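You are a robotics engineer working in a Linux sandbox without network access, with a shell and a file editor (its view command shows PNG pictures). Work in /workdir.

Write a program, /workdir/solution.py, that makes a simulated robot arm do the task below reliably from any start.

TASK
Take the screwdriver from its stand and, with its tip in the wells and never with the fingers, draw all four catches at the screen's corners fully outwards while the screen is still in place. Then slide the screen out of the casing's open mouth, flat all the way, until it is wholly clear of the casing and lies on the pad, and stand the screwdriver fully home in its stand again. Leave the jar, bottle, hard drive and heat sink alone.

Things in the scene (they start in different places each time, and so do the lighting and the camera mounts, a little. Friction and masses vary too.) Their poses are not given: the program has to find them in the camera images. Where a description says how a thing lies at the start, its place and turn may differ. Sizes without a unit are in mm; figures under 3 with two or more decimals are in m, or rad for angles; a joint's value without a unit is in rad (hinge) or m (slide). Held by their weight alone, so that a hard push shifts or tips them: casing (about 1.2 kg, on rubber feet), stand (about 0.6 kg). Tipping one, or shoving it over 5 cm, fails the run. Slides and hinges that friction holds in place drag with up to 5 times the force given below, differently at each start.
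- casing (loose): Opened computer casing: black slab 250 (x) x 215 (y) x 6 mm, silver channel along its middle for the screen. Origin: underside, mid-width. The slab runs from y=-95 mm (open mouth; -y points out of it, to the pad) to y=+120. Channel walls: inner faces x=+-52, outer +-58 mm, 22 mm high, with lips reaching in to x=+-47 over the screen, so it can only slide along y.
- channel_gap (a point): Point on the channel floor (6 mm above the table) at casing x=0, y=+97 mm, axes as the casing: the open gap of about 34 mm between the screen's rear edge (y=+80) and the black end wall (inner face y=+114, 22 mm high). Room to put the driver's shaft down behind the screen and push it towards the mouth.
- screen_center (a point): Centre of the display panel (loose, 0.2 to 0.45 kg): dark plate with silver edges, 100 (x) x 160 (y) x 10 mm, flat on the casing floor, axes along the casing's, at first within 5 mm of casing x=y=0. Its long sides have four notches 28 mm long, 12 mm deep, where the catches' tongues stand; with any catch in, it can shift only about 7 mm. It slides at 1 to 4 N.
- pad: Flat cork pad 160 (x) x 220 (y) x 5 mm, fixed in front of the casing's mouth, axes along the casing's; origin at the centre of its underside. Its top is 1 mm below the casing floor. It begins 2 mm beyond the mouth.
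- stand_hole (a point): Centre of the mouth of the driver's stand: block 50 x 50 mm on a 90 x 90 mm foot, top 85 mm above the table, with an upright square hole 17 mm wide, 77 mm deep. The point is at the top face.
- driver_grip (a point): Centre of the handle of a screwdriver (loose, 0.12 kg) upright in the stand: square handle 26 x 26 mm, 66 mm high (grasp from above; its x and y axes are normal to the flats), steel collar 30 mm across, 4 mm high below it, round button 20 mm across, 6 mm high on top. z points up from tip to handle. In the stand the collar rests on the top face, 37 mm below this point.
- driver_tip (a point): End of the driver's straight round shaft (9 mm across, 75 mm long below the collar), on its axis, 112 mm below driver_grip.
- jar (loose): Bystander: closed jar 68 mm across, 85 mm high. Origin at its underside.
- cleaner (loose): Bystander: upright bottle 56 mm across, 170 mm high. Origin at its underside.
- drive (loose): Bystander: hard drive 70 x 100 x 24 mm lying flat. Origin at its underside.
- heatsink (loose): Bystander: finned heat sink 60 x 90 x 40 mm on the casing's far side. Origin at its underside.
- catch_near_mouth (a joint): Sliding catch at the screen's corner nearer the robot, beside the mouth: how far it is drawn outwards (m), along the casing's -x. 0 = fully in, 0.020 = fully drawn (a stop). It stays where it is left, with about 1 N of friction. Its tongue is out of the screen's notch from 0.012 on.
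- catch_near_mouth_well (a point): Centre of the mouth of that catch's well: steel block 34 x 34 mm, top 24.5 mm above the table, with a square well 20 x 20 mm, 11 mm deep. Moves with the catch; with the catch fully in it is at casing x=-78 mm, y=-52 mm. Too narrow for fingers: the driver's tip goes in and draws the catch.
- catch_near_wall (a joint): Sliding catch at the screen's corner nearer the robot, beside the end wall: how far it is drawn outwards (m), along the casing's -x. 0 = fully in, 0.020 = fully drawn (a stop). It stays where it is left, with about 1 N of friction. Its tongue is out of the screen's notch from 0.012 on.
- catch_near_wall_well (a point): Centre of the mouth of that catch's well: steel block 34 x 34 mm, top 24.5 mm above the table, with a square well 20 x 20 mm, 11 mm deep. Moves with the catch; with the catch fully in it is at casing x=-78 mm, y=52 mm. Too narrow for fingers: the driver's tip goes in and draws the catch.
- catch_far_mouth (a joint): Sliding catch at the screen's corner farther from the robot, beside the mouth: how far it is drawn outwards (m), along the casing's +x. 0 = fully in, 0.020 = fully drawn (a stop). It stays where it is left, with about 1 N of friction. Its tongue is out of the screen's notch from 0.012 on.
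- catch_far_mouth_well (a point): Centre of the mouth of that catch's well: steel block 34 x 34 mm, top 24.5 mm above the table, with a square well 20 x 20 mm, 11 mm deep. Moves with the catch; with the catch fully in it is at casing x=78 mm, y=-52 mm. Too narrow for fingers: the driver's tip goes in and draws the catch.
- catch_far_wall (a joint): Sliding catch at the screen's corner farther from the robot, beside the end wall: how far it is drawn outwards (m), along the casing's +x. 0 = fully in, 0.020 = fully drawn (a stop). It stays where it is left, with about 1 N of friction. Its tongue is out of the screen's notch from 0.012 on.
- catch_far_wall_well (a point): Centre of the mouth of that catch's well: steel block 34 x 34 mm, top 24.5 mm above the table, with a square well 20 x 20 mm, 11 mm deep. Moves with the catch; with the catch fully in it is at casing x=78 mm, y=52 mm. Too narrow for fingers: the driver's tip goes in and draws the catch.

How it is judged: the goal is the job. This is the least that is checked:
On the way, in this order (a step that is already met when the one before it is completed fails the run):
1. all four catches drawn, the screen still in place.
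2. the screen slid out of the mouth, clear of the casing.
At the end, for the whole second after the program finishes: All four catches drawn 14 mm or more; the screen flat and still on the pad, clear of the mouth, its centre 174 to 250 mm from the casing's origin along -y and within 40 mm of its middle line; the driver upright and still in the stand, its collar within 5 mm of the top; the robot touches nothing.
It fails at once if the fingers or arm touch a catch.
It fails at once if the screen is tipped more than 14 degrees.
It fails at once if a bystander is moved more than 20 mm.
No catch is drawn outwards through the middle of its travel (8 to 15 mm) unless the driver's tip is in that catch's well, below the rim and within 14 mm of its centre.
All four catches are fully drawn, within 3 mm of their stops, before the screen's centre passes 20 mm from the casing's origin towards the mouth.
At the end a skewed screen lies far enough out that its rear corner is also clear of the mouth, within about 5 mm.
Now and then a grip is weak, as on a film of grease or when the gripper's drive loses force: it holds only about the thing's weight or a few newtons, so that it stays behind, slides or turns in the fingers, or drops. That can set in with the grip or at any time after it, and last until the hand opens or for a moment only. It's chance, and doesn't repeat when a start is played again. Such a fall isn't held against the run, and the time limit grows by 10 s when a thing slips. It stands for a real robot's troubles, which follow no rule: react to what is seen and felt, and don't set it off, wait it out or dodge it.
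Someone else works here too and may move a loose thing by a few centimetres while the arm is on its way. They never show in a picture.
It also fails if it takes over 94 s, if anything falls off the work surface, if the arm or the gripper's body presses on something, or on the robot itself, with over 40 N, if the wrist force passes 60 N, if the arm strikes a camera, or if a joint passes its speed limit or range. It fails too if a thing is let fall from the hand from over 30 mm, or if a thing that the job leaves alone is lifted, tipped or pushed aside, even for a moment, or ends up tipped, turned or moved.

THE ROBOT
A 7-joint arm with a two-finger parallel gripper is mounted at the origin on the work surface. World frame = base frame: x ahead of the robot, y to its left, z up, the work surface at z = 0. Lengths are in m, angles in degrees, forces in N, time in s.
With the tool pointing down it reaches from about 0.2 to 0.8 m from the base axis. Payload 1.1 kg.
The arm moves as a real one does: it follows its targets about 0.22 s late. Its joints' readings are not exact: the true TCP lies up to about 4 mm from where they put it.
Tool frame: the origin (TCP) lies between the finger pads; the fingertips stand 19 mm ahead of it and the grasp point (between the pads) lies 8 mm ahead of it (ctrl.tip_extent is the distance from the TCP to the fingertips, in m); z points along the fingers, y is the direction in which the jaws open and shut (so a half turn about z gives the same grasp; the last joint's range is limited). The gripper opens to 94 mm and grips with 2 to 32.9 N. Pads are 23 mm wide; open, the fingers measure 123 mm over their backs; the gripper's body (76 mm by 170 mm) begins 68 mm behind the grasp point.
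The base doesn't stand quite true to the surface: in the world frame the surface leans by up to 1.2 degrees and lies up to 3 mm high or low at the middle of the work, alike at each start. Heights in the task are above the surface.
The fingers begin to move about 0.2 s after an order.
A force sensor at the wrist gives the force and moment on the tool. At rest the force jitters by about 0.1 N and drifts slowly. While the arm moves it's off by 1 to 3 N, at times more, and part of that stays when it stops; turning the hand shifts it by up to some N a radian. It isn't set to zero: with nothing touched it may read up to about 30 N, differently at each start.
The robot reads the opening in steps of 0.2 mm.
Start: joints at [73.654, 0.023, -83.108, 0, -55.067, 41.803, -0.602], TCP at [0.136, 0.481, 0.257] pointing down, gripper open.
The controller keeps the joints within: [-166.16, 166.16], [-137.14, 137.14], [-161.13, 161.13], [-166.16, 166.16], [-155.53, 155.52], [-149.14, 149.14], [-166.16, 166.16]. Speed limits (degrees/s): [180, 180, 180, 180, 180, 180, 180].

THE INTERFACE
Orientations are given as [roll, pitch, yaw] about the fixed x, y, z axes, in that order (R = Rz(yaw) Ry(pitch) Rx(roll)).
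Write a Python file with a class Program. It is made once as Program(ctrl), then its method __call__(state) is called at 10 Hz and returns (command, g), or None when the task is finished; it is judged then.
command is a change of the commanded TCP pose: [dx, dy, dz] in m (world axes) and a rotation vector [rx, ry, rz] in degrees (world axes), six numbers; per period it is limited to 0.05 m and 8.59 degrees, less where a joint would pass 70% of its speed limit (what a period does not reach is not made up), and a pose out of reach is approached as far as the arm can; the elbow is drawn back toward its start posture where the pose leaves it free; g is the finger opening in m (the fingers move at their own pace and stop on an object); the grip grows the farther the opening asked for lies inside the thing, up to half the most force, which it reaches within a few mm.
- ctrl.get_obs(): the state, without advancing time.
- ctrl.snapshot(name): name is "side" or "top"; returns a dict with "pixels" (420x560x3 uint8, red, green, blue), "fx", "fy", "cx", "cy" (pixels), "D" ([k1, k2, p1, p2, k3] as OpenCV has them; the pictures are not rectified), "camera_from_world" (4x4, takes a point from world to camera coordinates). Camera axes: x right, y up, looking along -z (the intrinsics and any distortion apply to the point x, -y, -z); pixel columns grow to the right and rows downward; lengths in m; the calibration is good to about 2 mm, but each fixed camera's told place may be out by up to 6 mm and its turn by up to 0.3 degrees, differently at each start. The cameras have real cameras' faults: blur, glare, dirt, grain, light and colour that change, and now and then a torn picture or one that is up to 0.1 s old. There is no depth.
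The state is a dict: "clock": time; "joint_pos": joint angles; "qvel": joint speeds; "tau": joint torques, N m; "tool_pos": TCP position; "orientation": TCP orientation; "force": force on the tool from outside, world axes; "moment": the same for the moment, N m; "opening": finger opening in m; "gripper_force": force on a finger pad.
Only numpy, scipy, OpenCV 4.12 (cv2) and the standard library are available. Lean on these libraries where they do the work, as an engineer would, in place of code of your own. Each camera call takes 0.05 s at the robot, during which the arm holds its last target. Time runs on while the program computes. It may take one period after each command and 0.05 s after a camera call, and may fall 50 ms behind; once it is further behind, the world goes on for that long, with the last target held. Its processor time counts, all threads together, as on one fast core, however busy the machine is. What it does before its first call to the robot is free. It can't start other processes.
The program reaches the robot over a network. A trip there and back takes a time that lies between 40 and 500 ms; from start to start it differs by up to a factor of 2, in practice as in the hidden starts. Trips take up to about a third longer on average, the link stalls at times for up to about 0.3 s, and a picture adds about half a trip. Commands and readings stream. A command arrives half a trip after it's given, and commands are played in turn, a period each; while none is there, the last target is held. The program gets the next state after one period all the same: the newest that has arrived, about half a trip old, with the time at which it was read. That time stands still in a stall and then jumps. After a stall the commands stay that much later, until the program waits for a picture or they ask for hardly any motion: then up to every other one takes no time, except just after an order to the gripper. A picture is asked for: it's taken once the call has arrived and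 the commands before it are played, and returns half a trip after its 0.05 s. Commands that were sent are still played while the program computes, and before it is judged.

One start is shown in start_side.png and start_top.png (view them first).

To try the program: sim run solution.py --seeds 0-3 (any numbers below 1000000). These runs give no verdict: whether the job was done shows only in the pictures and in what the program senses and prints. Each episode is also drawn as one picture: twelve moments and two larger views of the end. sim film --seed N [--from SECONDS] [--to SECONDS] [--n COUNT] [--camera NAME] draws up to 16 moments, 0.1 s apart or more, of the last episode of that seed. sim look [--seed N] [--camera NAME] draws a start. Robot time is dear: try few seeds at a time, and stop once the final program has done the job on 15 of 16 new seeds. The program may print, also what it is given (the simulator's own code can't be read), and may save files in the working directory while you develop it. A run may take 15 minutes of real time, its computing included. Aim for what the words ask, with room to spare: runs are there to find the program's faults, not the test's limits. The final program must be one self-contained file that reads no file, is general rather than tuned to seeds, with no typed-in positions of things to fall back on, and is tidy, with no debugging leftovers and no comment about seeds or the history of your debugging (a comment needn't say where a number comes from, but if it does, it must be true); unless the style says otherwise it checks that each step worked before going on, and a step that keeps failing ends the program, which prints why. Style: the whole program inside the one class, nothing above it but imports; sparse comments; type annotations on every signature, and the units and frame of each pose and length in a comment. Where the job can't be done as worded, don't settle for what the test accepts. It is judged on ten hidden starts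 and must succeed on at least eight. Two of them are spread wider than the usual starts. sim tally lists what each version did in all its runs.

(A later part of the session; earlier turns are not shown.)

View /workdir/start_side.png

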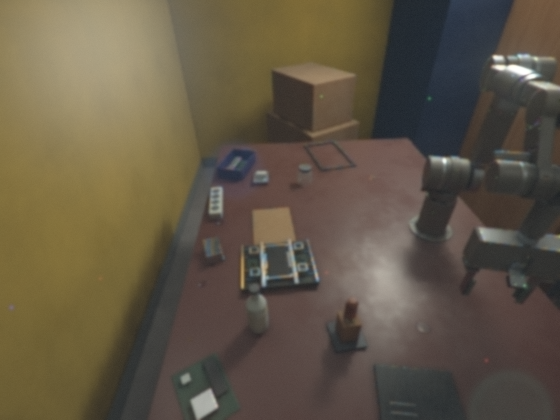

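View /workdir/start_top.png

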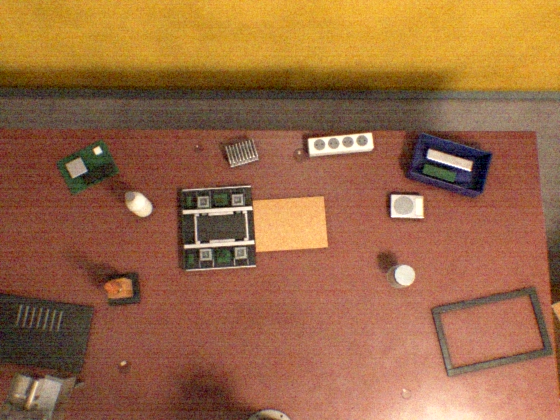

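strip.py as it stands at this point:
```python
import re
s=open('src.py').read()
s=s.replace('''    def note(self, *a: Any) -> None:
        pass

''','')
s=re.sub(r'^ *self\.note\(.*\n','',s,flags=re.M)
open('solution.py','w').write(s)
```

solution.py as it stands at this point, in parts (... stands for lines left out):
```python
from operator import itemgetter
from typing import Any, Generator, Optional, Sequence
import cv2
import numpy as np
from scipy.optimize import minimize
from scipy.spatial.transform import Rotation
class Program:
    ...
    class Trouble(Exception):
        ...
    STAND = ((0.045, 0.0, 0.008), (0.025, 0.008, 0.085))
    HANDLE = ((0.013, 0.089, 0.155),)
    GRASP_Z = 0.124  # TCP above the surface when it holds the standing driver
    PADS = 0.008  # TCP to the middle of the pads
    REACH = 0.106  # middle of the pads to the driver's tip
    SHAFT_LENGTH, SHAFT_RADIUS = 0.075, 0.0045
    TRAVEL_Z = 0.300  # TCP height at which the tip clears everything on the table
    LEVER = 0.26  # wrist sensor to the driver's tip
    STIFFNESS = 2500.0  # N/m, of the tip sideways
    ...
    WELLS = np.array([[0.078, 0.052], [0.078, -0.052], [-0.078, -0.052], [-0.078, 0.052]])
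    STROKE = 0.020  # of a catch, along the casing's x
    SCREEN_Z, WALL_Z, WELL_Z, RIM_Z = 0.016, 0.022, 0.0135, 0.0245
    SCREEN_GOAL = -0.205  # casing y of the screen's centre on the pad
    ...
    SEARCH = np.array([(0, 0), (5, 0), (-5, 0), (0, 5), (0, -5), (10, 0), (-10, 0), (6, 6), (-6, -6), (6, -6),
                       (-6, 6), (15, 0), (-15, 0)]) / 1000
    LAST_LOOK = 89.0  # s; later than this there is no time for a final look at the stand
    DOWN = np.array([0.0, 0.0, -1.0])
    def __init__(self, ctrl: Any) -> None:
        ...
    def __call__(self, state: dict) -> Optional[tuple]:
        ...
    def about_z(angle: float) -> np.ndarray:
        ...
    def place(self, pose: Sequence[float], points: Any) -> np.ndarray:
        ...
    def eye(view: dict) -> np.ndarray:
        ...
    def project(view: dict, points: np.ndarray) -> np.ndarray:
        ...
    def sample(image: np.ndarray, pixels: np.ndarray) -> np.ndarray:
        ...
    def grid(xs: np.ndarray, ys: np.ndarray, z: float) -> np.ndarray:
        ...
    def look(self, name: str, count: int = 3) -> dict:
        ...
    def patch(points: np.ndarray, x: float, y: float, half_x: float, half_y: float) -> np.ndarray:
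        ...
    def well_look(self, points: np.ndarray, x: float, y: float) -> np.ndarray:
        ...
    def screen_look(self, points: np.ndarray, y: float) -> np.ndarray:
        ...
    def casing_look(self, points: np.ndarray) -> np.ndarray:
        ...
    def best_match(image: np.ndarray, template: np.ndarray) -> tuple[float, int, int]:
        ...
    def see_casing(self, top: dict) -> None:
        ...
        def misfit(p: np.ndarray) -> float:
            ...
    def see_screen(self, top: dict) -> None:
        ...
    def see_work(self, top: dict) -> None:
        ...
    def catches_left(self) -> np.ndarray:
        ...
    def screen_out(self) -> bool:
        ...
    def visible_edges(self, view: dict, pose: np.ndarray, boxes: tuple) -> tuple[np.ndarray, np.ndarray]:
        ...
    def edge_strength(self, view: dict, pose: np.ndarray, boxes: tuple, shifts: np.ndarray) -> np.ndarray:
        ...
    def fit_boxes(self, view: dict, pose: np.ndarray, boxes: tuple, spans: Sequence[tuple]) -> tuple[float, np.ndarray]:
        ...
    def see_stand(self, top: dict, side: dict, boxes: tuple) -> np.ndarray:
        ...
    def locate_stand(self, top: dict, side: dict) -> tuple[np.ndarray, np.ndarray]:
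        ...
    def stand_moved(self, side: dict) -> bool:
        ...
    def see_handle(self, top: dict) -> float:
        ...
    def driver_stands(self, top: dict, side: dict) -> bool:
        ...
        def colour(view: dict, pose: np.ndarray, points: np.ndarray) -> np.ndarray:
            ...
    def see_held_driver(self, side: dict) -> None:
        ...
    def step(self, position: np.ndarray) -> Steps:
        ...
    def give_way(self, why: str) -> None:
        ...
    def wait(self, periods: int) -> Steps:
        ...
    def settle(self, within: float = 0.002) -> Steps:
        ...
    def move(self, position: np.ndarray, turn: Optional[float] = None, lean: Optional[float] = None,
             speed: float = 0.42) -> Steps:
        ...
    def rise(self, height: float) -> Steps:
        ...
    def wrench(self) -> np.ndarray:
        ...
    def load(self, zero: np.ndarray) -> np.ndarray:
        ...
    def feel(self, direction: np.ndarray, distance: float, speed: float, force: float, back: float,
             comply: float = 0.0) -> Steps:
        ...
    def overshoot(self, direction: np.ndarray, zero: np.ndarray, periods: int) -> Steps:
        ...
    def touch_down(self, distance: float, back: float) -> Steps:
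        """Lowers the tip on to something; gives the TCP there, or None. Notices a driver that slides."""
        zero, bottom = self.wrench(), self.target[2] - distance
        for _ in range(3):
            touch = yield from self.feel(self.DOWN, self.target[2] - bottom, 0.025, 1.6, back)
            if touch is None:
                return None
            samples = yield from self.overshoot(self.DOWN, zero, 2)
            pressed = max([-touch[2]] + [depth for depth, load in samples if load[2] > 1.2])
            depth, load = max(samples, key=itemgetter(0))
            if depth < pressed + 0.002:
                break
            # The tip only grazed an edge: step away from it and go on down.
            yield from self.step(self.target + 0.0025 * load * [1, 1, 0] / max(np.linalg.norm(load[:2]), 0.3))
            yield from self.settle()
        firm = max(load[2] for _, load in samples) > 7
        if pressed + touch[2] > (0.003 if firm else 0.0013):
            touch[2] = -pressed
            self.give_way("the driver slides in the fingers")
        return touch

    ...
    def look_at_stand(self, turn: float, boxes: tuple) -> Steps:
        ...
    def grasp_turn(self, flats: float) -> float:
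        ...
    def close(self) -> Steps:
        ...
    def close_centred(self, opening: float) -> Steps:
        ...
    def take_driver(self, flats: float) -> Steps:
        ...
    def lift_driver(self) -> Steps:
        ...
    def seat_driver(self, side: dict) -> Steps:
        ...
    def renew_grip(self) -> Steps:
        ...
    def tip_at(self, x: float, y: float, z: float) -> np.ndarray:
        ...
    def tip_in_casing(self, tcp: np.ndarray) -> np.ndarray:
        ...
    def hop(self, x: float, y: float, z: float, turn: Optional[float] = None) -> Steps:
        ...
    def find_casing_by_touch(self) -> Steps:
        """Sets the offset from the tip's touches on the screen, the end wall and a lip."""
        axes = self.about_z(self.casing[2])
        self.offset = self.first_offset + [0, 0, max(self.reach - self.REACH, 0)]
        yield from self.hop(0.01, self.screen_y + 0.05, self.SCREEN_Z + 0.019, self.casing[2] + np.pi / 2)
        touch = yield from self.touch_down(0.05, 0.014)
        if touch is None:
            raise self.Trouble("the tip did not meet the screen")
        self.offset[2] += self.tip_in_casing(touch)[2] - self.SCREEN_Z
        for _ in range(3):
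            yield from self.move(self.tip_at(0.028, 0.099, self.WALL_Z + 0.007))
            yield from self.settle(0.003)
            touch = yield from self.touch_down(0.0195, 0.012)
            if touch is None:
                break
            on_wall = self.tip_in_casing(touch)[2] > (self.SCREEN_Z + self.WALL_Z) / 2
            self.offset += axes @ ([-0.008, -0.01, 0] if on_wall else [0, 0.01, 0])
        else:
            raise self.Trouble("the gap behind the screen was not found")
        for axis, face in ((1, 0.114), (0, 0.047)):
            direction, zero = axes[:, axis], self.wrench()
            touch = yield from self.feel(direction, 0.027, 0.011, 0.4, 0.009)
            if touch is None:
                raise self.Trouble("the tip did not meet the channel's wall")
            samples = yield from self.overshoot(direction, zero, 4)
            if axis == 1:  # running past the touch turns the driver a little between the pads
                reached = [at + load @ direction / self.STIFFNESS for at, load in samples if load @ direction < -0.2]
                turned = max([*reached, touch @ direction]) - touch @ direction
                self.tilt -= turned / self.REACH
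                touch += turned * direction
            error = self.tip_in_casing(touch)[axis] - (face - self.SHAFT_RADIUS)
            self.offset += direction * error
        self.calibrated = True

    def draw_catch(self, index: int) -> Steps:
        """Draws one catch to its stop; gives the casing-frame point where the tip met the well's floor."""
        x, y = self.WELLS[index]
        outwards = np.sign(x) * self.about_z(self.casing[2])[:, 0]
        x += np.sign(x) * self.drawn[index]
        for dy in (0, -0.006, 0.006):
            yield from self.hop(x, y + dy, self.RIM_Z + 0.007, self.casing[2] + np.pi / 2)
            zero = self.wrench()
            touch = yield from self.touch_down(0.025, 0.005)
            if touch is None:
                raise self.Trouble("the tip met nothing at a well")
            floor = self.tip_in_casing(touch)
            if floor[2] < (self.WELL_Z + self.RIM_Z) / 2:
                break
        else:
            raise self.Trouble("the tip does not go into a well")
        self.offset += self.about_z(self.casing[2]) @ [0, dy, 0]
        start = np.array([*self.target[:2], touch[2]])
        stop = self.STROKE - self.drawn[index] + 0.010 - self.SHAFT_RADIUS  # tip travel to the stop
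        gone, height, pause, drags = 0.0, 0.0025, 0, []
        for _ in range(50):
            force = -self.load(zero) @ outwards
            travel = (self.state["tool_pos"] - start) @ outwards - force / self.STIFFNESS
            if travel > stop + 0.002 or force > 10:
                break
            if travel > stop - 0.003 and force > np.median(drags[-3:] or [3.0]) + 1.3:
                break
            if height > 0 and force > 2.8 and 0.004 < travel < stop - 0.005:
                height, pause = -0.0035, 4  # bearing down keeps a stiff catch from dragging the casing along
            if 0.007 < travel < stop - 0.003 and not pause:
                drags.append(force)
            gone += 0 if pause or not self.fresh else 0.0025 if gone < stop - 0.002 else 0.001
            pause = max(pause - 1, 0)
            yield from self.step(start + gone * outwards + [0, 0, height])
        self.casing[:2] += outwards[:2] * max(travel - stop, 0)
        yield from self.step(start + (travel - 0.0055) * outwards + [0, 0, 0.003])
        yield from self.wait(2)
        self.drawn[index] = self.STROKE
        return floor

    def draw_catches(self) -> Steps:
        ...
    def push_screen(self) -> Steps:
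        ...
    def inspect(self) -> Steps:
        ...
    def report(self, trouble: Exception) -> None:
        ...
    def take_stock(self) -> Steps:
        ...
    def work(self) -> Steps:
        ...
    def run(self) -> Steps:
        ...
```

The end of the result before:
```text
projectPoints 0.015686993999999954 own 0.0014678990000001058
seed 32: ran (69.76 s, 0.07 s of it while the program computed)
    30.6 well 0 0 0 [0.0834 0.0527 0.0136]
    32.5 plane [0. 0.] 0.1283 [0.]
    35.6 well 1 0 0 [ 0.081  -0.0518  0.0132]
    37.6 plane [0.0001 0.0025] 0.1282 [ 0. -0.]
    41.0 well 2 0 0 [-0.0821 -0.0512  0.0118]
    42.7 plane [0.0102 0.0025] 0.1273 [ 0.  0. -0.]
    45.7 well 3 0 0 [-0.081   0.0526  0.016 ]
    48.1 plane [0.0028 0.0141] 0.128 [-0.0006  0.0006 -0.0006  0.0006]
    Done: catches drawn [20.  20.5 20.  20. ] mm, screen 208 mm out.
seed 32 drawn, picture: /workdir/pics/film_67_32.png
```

```bash
cd /workdir; python3 - <<'E'
s=open('src.py').read()
def rep(a,b):
    global s
    assert a in s,a; s=s.replace(a,b)
rep('''            touch[2] = -pressed
            self.give_way("the driver slides in the fingers")
        return touch
''','''            self.give_way("the driver slides in the fingers")
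        return np.array([*touch[:2], -pressed])
''')
rep("gone, height, pause, drags = 0.0, 0.0025, 0, []","gone, height, pause, drags = 0.0, 0.003, 0, []")
rep("height, pause = -0.0035, 4","height, pause = -0.003, 4")
rep("self.SCREEN_Z + 0.019, self.casing[2] + np.pi / 2)\n        touch = yield from self.touch_down(0.05, 0.014)",
    "above, self.casing[2] + np.pi / 2)\n        touch = yield from self.touch_down(above + 0.01, 0.014)")
rep("        yield from self.hop(0.01, self.screen_y","        above = self.SCREEN_Z + 0.025 + 0.008 * min(self.doubts, 2)\n        yield from self.hop(0.01, self.screen_y")
open('src.py','w').write(s)
E
python3 strip.py; sim run solution.py --seeds 100-107 | grep -v printed;  sim run solution.py --seeds 108-115 | grep -v printed; sim tally | tail -3
```

```text
seed 100: ran (72.42 s, 0.34 s of it while the program computed)
  peaks (forces smoothed over 0.04 s; joint_speed as a share of its limit): {'wrist_N': 17.81, 'joint_speed': 0.57}
    Done: catches drawn [19.5 19.5 19.5 20. ] mm, screen 206 mm out.
seed 101: ran (69.24 s, 0.09 s of it while the program computed)
  peaks (forces smoothed over 0.04 s; joint_speed as a share of its limit): {'wrist_N': 19.83, 'joint_speed': 0.5}
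    Done: catches drawn [20.  20.  19.5 19.5] mm, screen 204 mm out.
seed 102: ran (67.18 s, 0.08 s of it while the program computed)
  peaks (forces smoothed over 0.04 s; joint_speed as a share of its limit): {'wrist_N': 18.1, 'joint_speed': 0.49}
    Done: catches drawn [20.  20.5 19.5 19.5] mm, screen 202 mm out.
seed 103: ran (67.15 s, 0.12 s of it while the program computed)
  peaks (forces smoothed over 0.04 s; joint_speed as a share of its limit): {'wrist_N': 17.58, 'joint_speed': 0.51}
    Done: catches drawn [19.5 20.  19.5 20. ] mm, screen 202 mm out.
seed 104: ran (67.89 s, 0.07 s of it while the program computed)
  peaks (forces smoothed over 0.04 s; joint_speed as a share of its limit): {'wrist_N': 16.01, 'joint_speed': 0.5}
    Done: catches drawn [19.5 19.5 19.5 19.5] mm, screen 202 mm out.
seed 105: ran (71.33 s, 0.07 s of it while the program computed)
  peaks (forces smoothed over 0.04 s; joint_speed as a share of its limit): {'wrist_N': 20.83, 'joint_speed': 0.47}
    Done: catches drawn [20.5 20.  19.5 19. ] mm, screen 202 mm out.
seed 106: ran (71.58 s, 0.37 s of it while the program computed)
  peaks (forces smoothed over 0.04 s; joint_speed as a share of its limit): {'wrist_N': 24.98, 'joint_speed': 0.46}
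    Done: catches drawn [19.5 20.  19.5 19.5] mm, screen 200 mm out.
seed 107: ran (68.88 s, 0.09 s of it while the program computed)
  peaks (forces smoothed over 0.04 s; joint_speed as a share of its limit): {'wrist_N': 17.08, 'joint_speed': 0.47}
    Done: catches drawn [19.5 19.5 19.5 19.5] mm, screen 200 mm out.
seed 100 drawn, picture: /workdir/pics/film_75_100.png
seed 101 drawn, picture: /workdir/pics/film_75_101.png
seed 102 drawn, picture: /workdir/pics/film_75_102.png
seed 103 drawn, picture: /workdir/pics/film_75_103.png
seed 104 drawn, picture: /workdir/pics/film_75_104.png
seed 105 drawn, picture: /workdir/pics/film_75_105.png
seed 106 drawn, picture: /workdir/pics/film_75_106.png
seed 107 drawn, picture: /workdir/pics/film_75_107.png
8 run
seed 108: ran (68.59 s, 0.14 s of it while the program computed)
  peaks (forces smoothed over 0.04 s; joint_speed as a share of its limit): {'wrist_N': 20.79, 'joint_speed': 0.44}
    Done: catches drawn [20.5 20.  19.  19. ] mm, screen 202 mm out.
seed 109: ran (93.42 s, 0.08 s of it while the program computed)
  peaks (forces smoothed over 0.04 s; joint_speed as a share of its limit): {'wrist_N': 20.7, 'joint_speed': 0.54}
    At 20.0 s: the driver slides in the fingers.
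    Done: catches drawn [19.5 20.  19.5 19.5] mm, screen 206 mm out.
seed 110: ran (70.83 s, 0.51 s of it while the program computed)
  peaks (forces smoothed over 0.04 s; joint_speed as a share of its limit): {'wrist_N': 20.81, 'joint_speed': 0.49}
    Done: catches drawn [20.  20.  19.5 19.5] mm, screen 204 mm out.
seed 111: ran (68.74 s, 0.08 s of it while the program computed)
  peaks (forces smoothed over 0.04 s; joint_speed as a share of its limit): {'wrist_N': 17.26, 'joint_speed': 0.51}
    Done: catches drawn [19.5 19.5 19.5 19.5] mm, screen 204 mm out.
seed 112: ran (65.58 s, 0.57 s of it while the program computed)
  peaks (forces smoothed over 0.04 s; joint_speed as a share of its limit): {'wrist_N': 19.82, 'joint_speed': 0.51}
    Done: catches drawn [20.5 20.  20.  19.5] mm, screen 206 mm out.
seed 113: ran (71.02 s, 0.52 s of it while the program computed)
  peaks (forces smoothed over 0.04 s; joint_speed as a share of its limit): {'wrist_N': 16.35, 'joint_speed': 0.45}
    Done: catches drawn [19.  19.5 20.  20. ] mm, screen 204 mm out.
seed 114: ran (68.25 s, 0.07 s of it while the program computed)
  peaks (forces smoothed over 0.04 s; joint_speed as a share of its limit): {'wrist_N': 17.07, 'joint_speed': 0.48}
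    Done: catches drawn [20.5 20.  19.5 19.5] mm, screen 206 mm out.
seed 115: ran (78.73 s, 0.97 s of it while the program computed)
  peaks (forces smoothed over 0.04 s; joint_speed as a share of its limit): {'wrist_N': 17.7, 'joint_speed': 0.5}
    At 13.6 s: the driver left the fingers.
    Done: catches drawn [20.5 20.  19.5 19.5] mm, screen 204 mm out.
seed 108 drawn, picture: /workdir/pics/film_83_108.png
seed 109 drawn, picture: /workdir/pics/film_83_109.png
seed 110 drawn, picture: /workdir/pics/film_83_110.png
seed 111 drawn, picture: /workdir/pics/film_83_111.png
seed 112 drawn, picture: /workdir/pics/film_83_112.png
seed 113 drawn, picture: /workdir/pics/film_83_113.png
seed 114 drawn, picture: /workdir/pics/film_83_114.png
seed 115 drawn, picture: /workdir/pics/film_83_115.png
8 run
version 15, devf.py: 1 runs, on seeds 7; peak wrist force 21 N, highest fall 5 mm, largest shift of a thing to be left alone 0 mm
version 16, dev.py: 1 runs, on seeds 32; peak wrist force 15 N, highest fall 0 mm, largest shift of a thing to be left alone 0 mm
version 17, solution.py as it stands: 16 runs, on seeds 100-115; peak wrist force 25 N, highest fall 0 mm, largest shift of a thing to be left alone 0 mm
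```

```bash
cd /workdir; python3 - <<'E'
import cv2,glob,numpy as np
fs=sorted(glob.glob('pics/film_*_1[01][0-9].png'),key=lambda f:f[-7:]); 
for n,(y0,y1,x0,x1) in dict(top=(790,1030,90,560),side=(810,1060,780,1080)).items():
    o=[]
    for f in fs:
        a=cv2.imread(f)[y0:y1,x0:x1].copy()
        if n=='side': a=cv2.resize(a,None,fx=1.5,fy=1.5,interpolation=cv2.INTER_CUBIC)
        cv2.putText(a,f[-7:-4],(5,18),0,.6,(0,255,255),2); o.append(a)
    cv2.imwrite(n+'.png',np.vstack([np.hstack(o[k:k+4]) for k in range(0,16,4)]))
E
python3 -m py_compile solution.py; head -12 solution.py; grep -c "open(" solution.py
```

View /workdir/top.png

View /workdir/side.png

```text
from operator import itemgetter
from typing import Any, Generator, Optional, Sequence

import cv2
import numpy as np
from scipy.optimize import minimize
from scipy.spatial.transform import Rotation


class Program:
    """Draws a casing's four catches with a screwdriver and slides the screen out.

0
```

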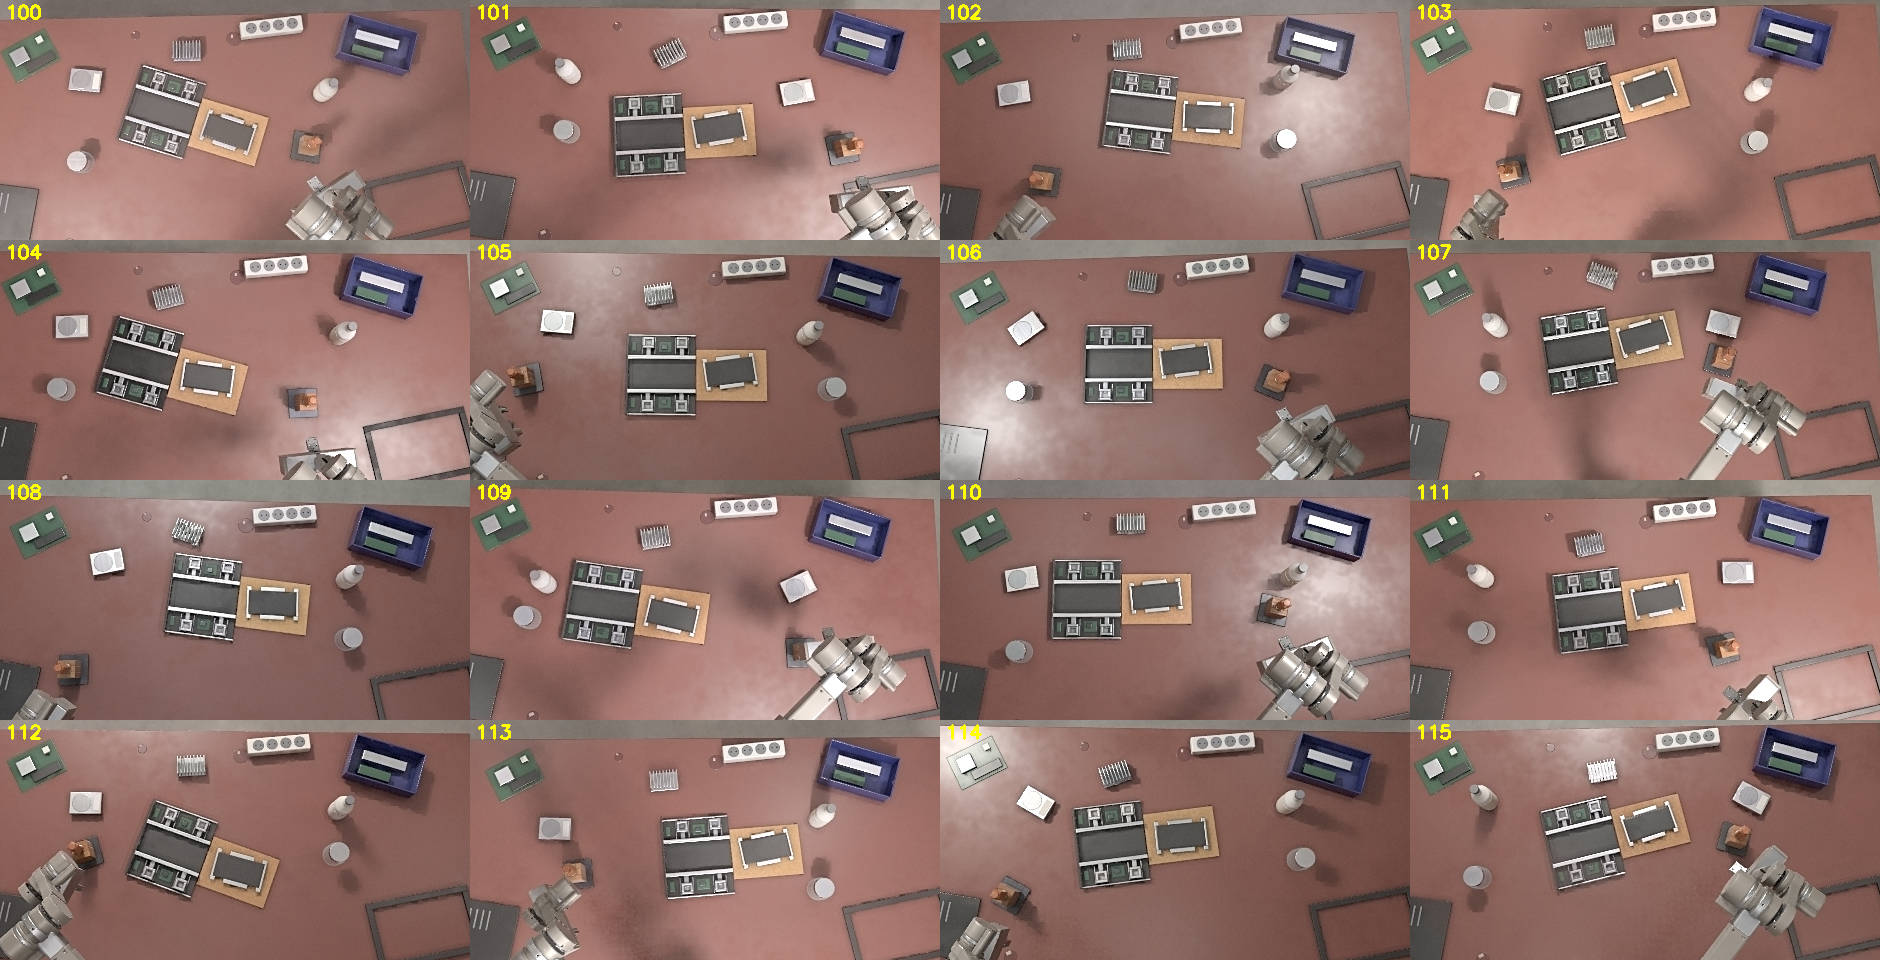

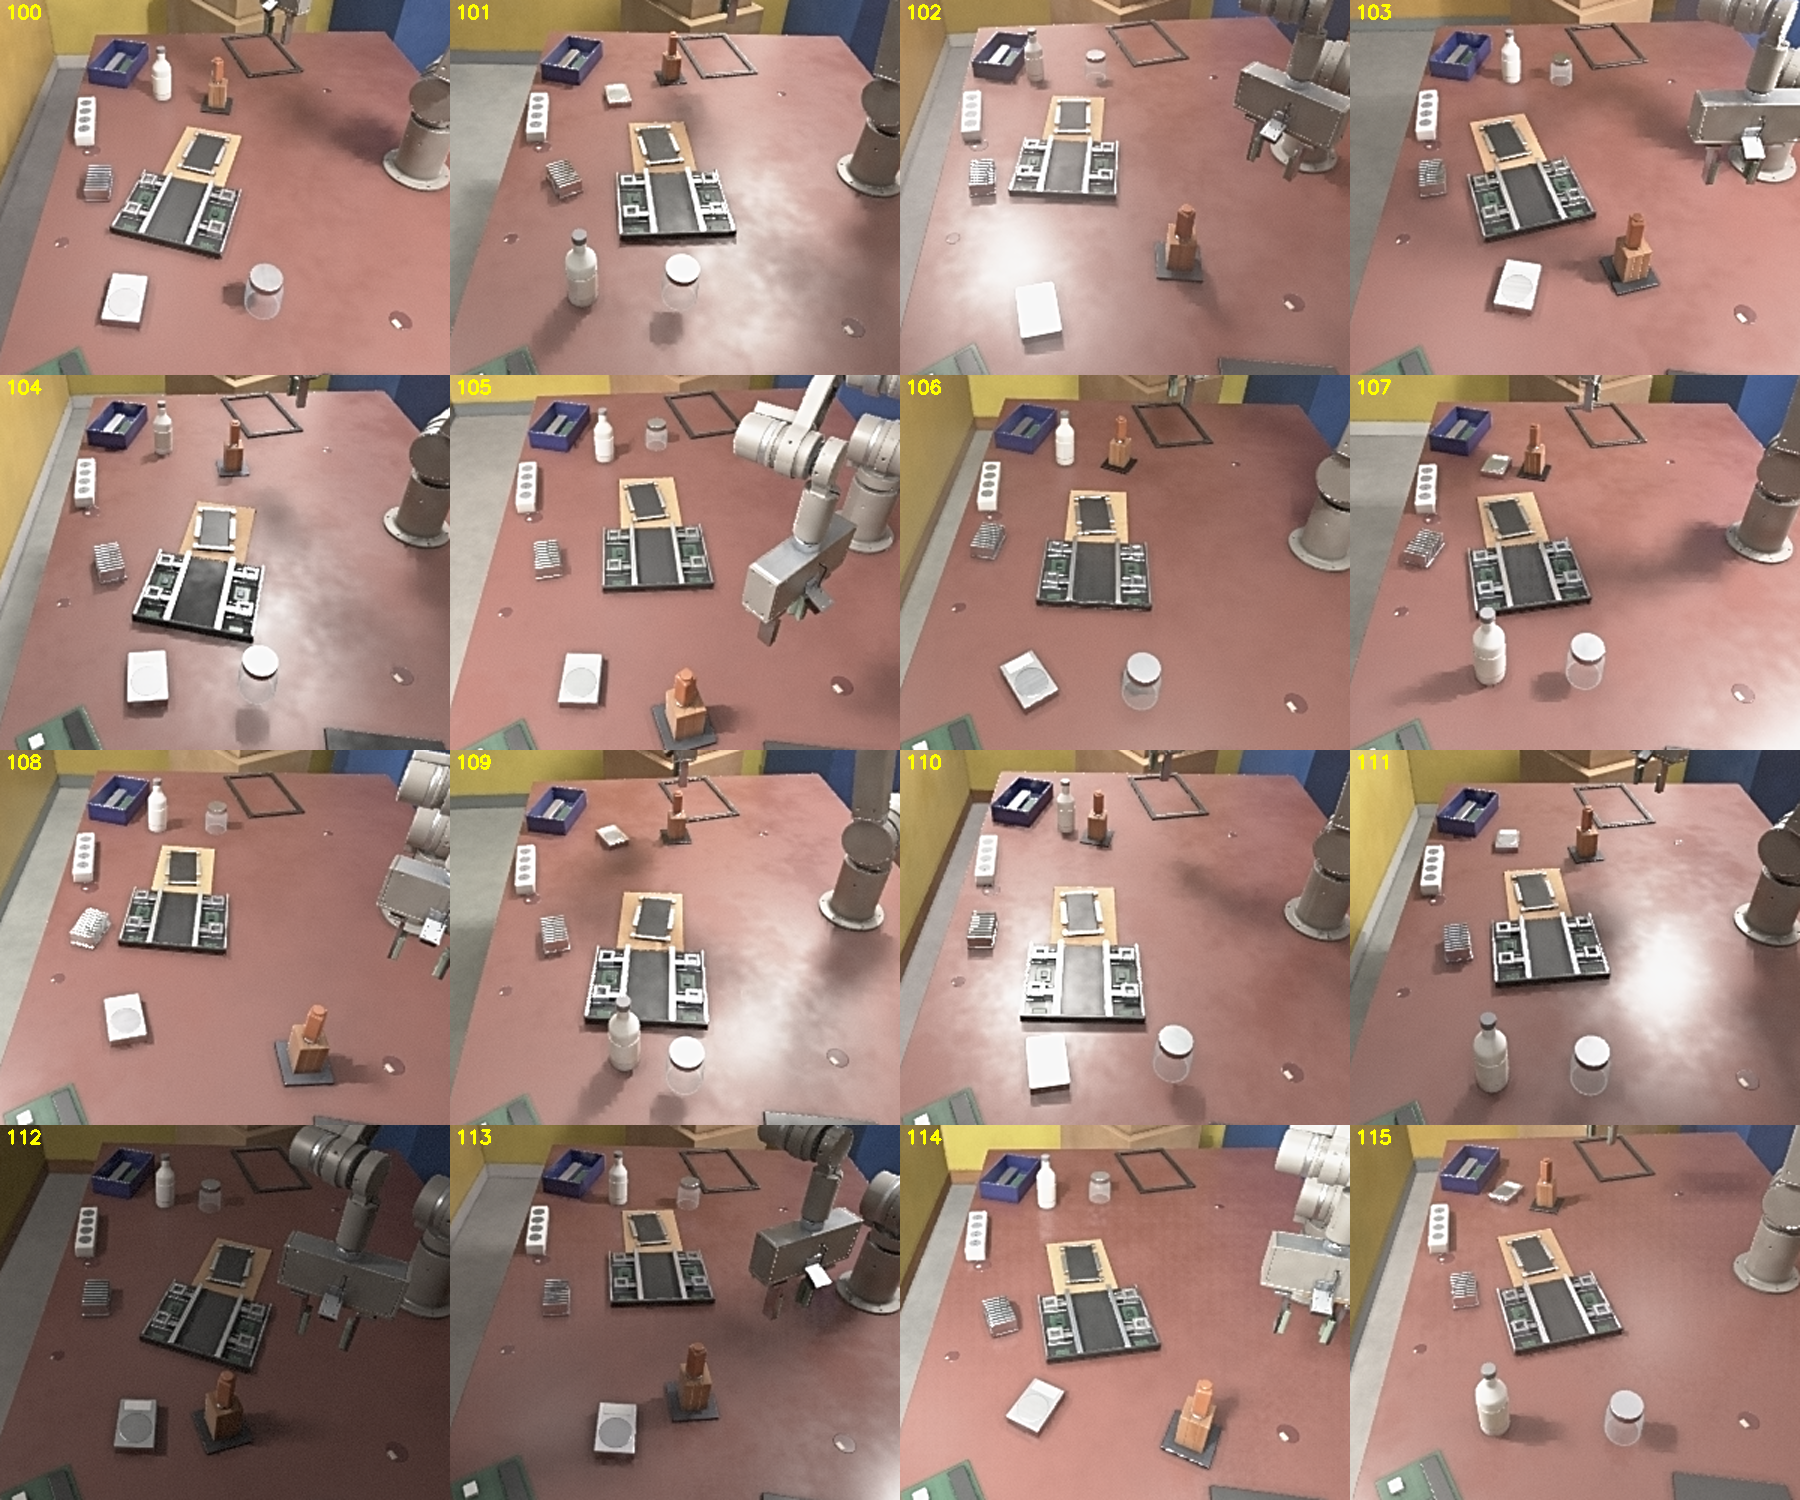

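```bash
cd /workdir && sim tally; python3 -m py_compile solution.py && wc -l solution.py
```

```text
versions 1-5: 34 runs
version 6, dev.py: 3 runs, on seeds 0,5,9; peak wrist force 24 N, highest fall 0 mm, largest shift of a thing to be left alone 0 mm
version 7, dev.py: 12 runs, on seeds 12-23; peak wrist force 21 N, highest fall 1 mm, largest shift of a thing to be left alone 0 mm
version 8, dev.py: 10 runs, on seeds 15,20,24-31; peak wrist force 24 N, highest fall 0 mm, largest shift of a thing to be left alone 0 mm
version 9, devf.py: 1 runs, on seeds 1; peak wrist force 16 N, highest fall 0 mm, largest shift of a thing to be left alone 0 mm
version 10, devf.py: 1 runs, on seeds 2; peak wrist force 24 N, highest fall 0 mm, largest shift of a thing to be left alone 0 mm
version 11, devf.py: 1 runs, on seeds 3; peak wrist force 14 N, highest fall 0 mm, largest shift of a thing to be left alone 0 mm
version 12, devf.py: 1 runs, on seeds 9; peak wrist force 15 N, highest fall 0 mm, largest shift of a thing to be left alone 0 mm
version 13, devf.py: 1 runs, on seeds 1; peak wrist force 18 N, highest fall 0 mm, largest shift of a thing to be left alone 0 mm
version 14, devf.py: 1 runs, on seeds 3; peak wrist force 19 N, highest fall 0 mm, largest shift of a thing to be left alone 0 mm
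version 15, devf.py: 1 runs, on seeds 7; peak wrist force 21 N, highest fall 5 mm, largest shift of a thing to be left alone 0 mm
version 16, dev.py: 1 runs, on seeds 32; peak wrist force 15 N, highest fall 0 mm, largest shift of a thing to be left alone 0 mm
version 17, solution.py as it stands: 16 runs, on seeds 100-115; peak wrist force 25 N, highest fall 0 mm, largest shift of a thing to be left alone 0 mm
865 solution.py
```

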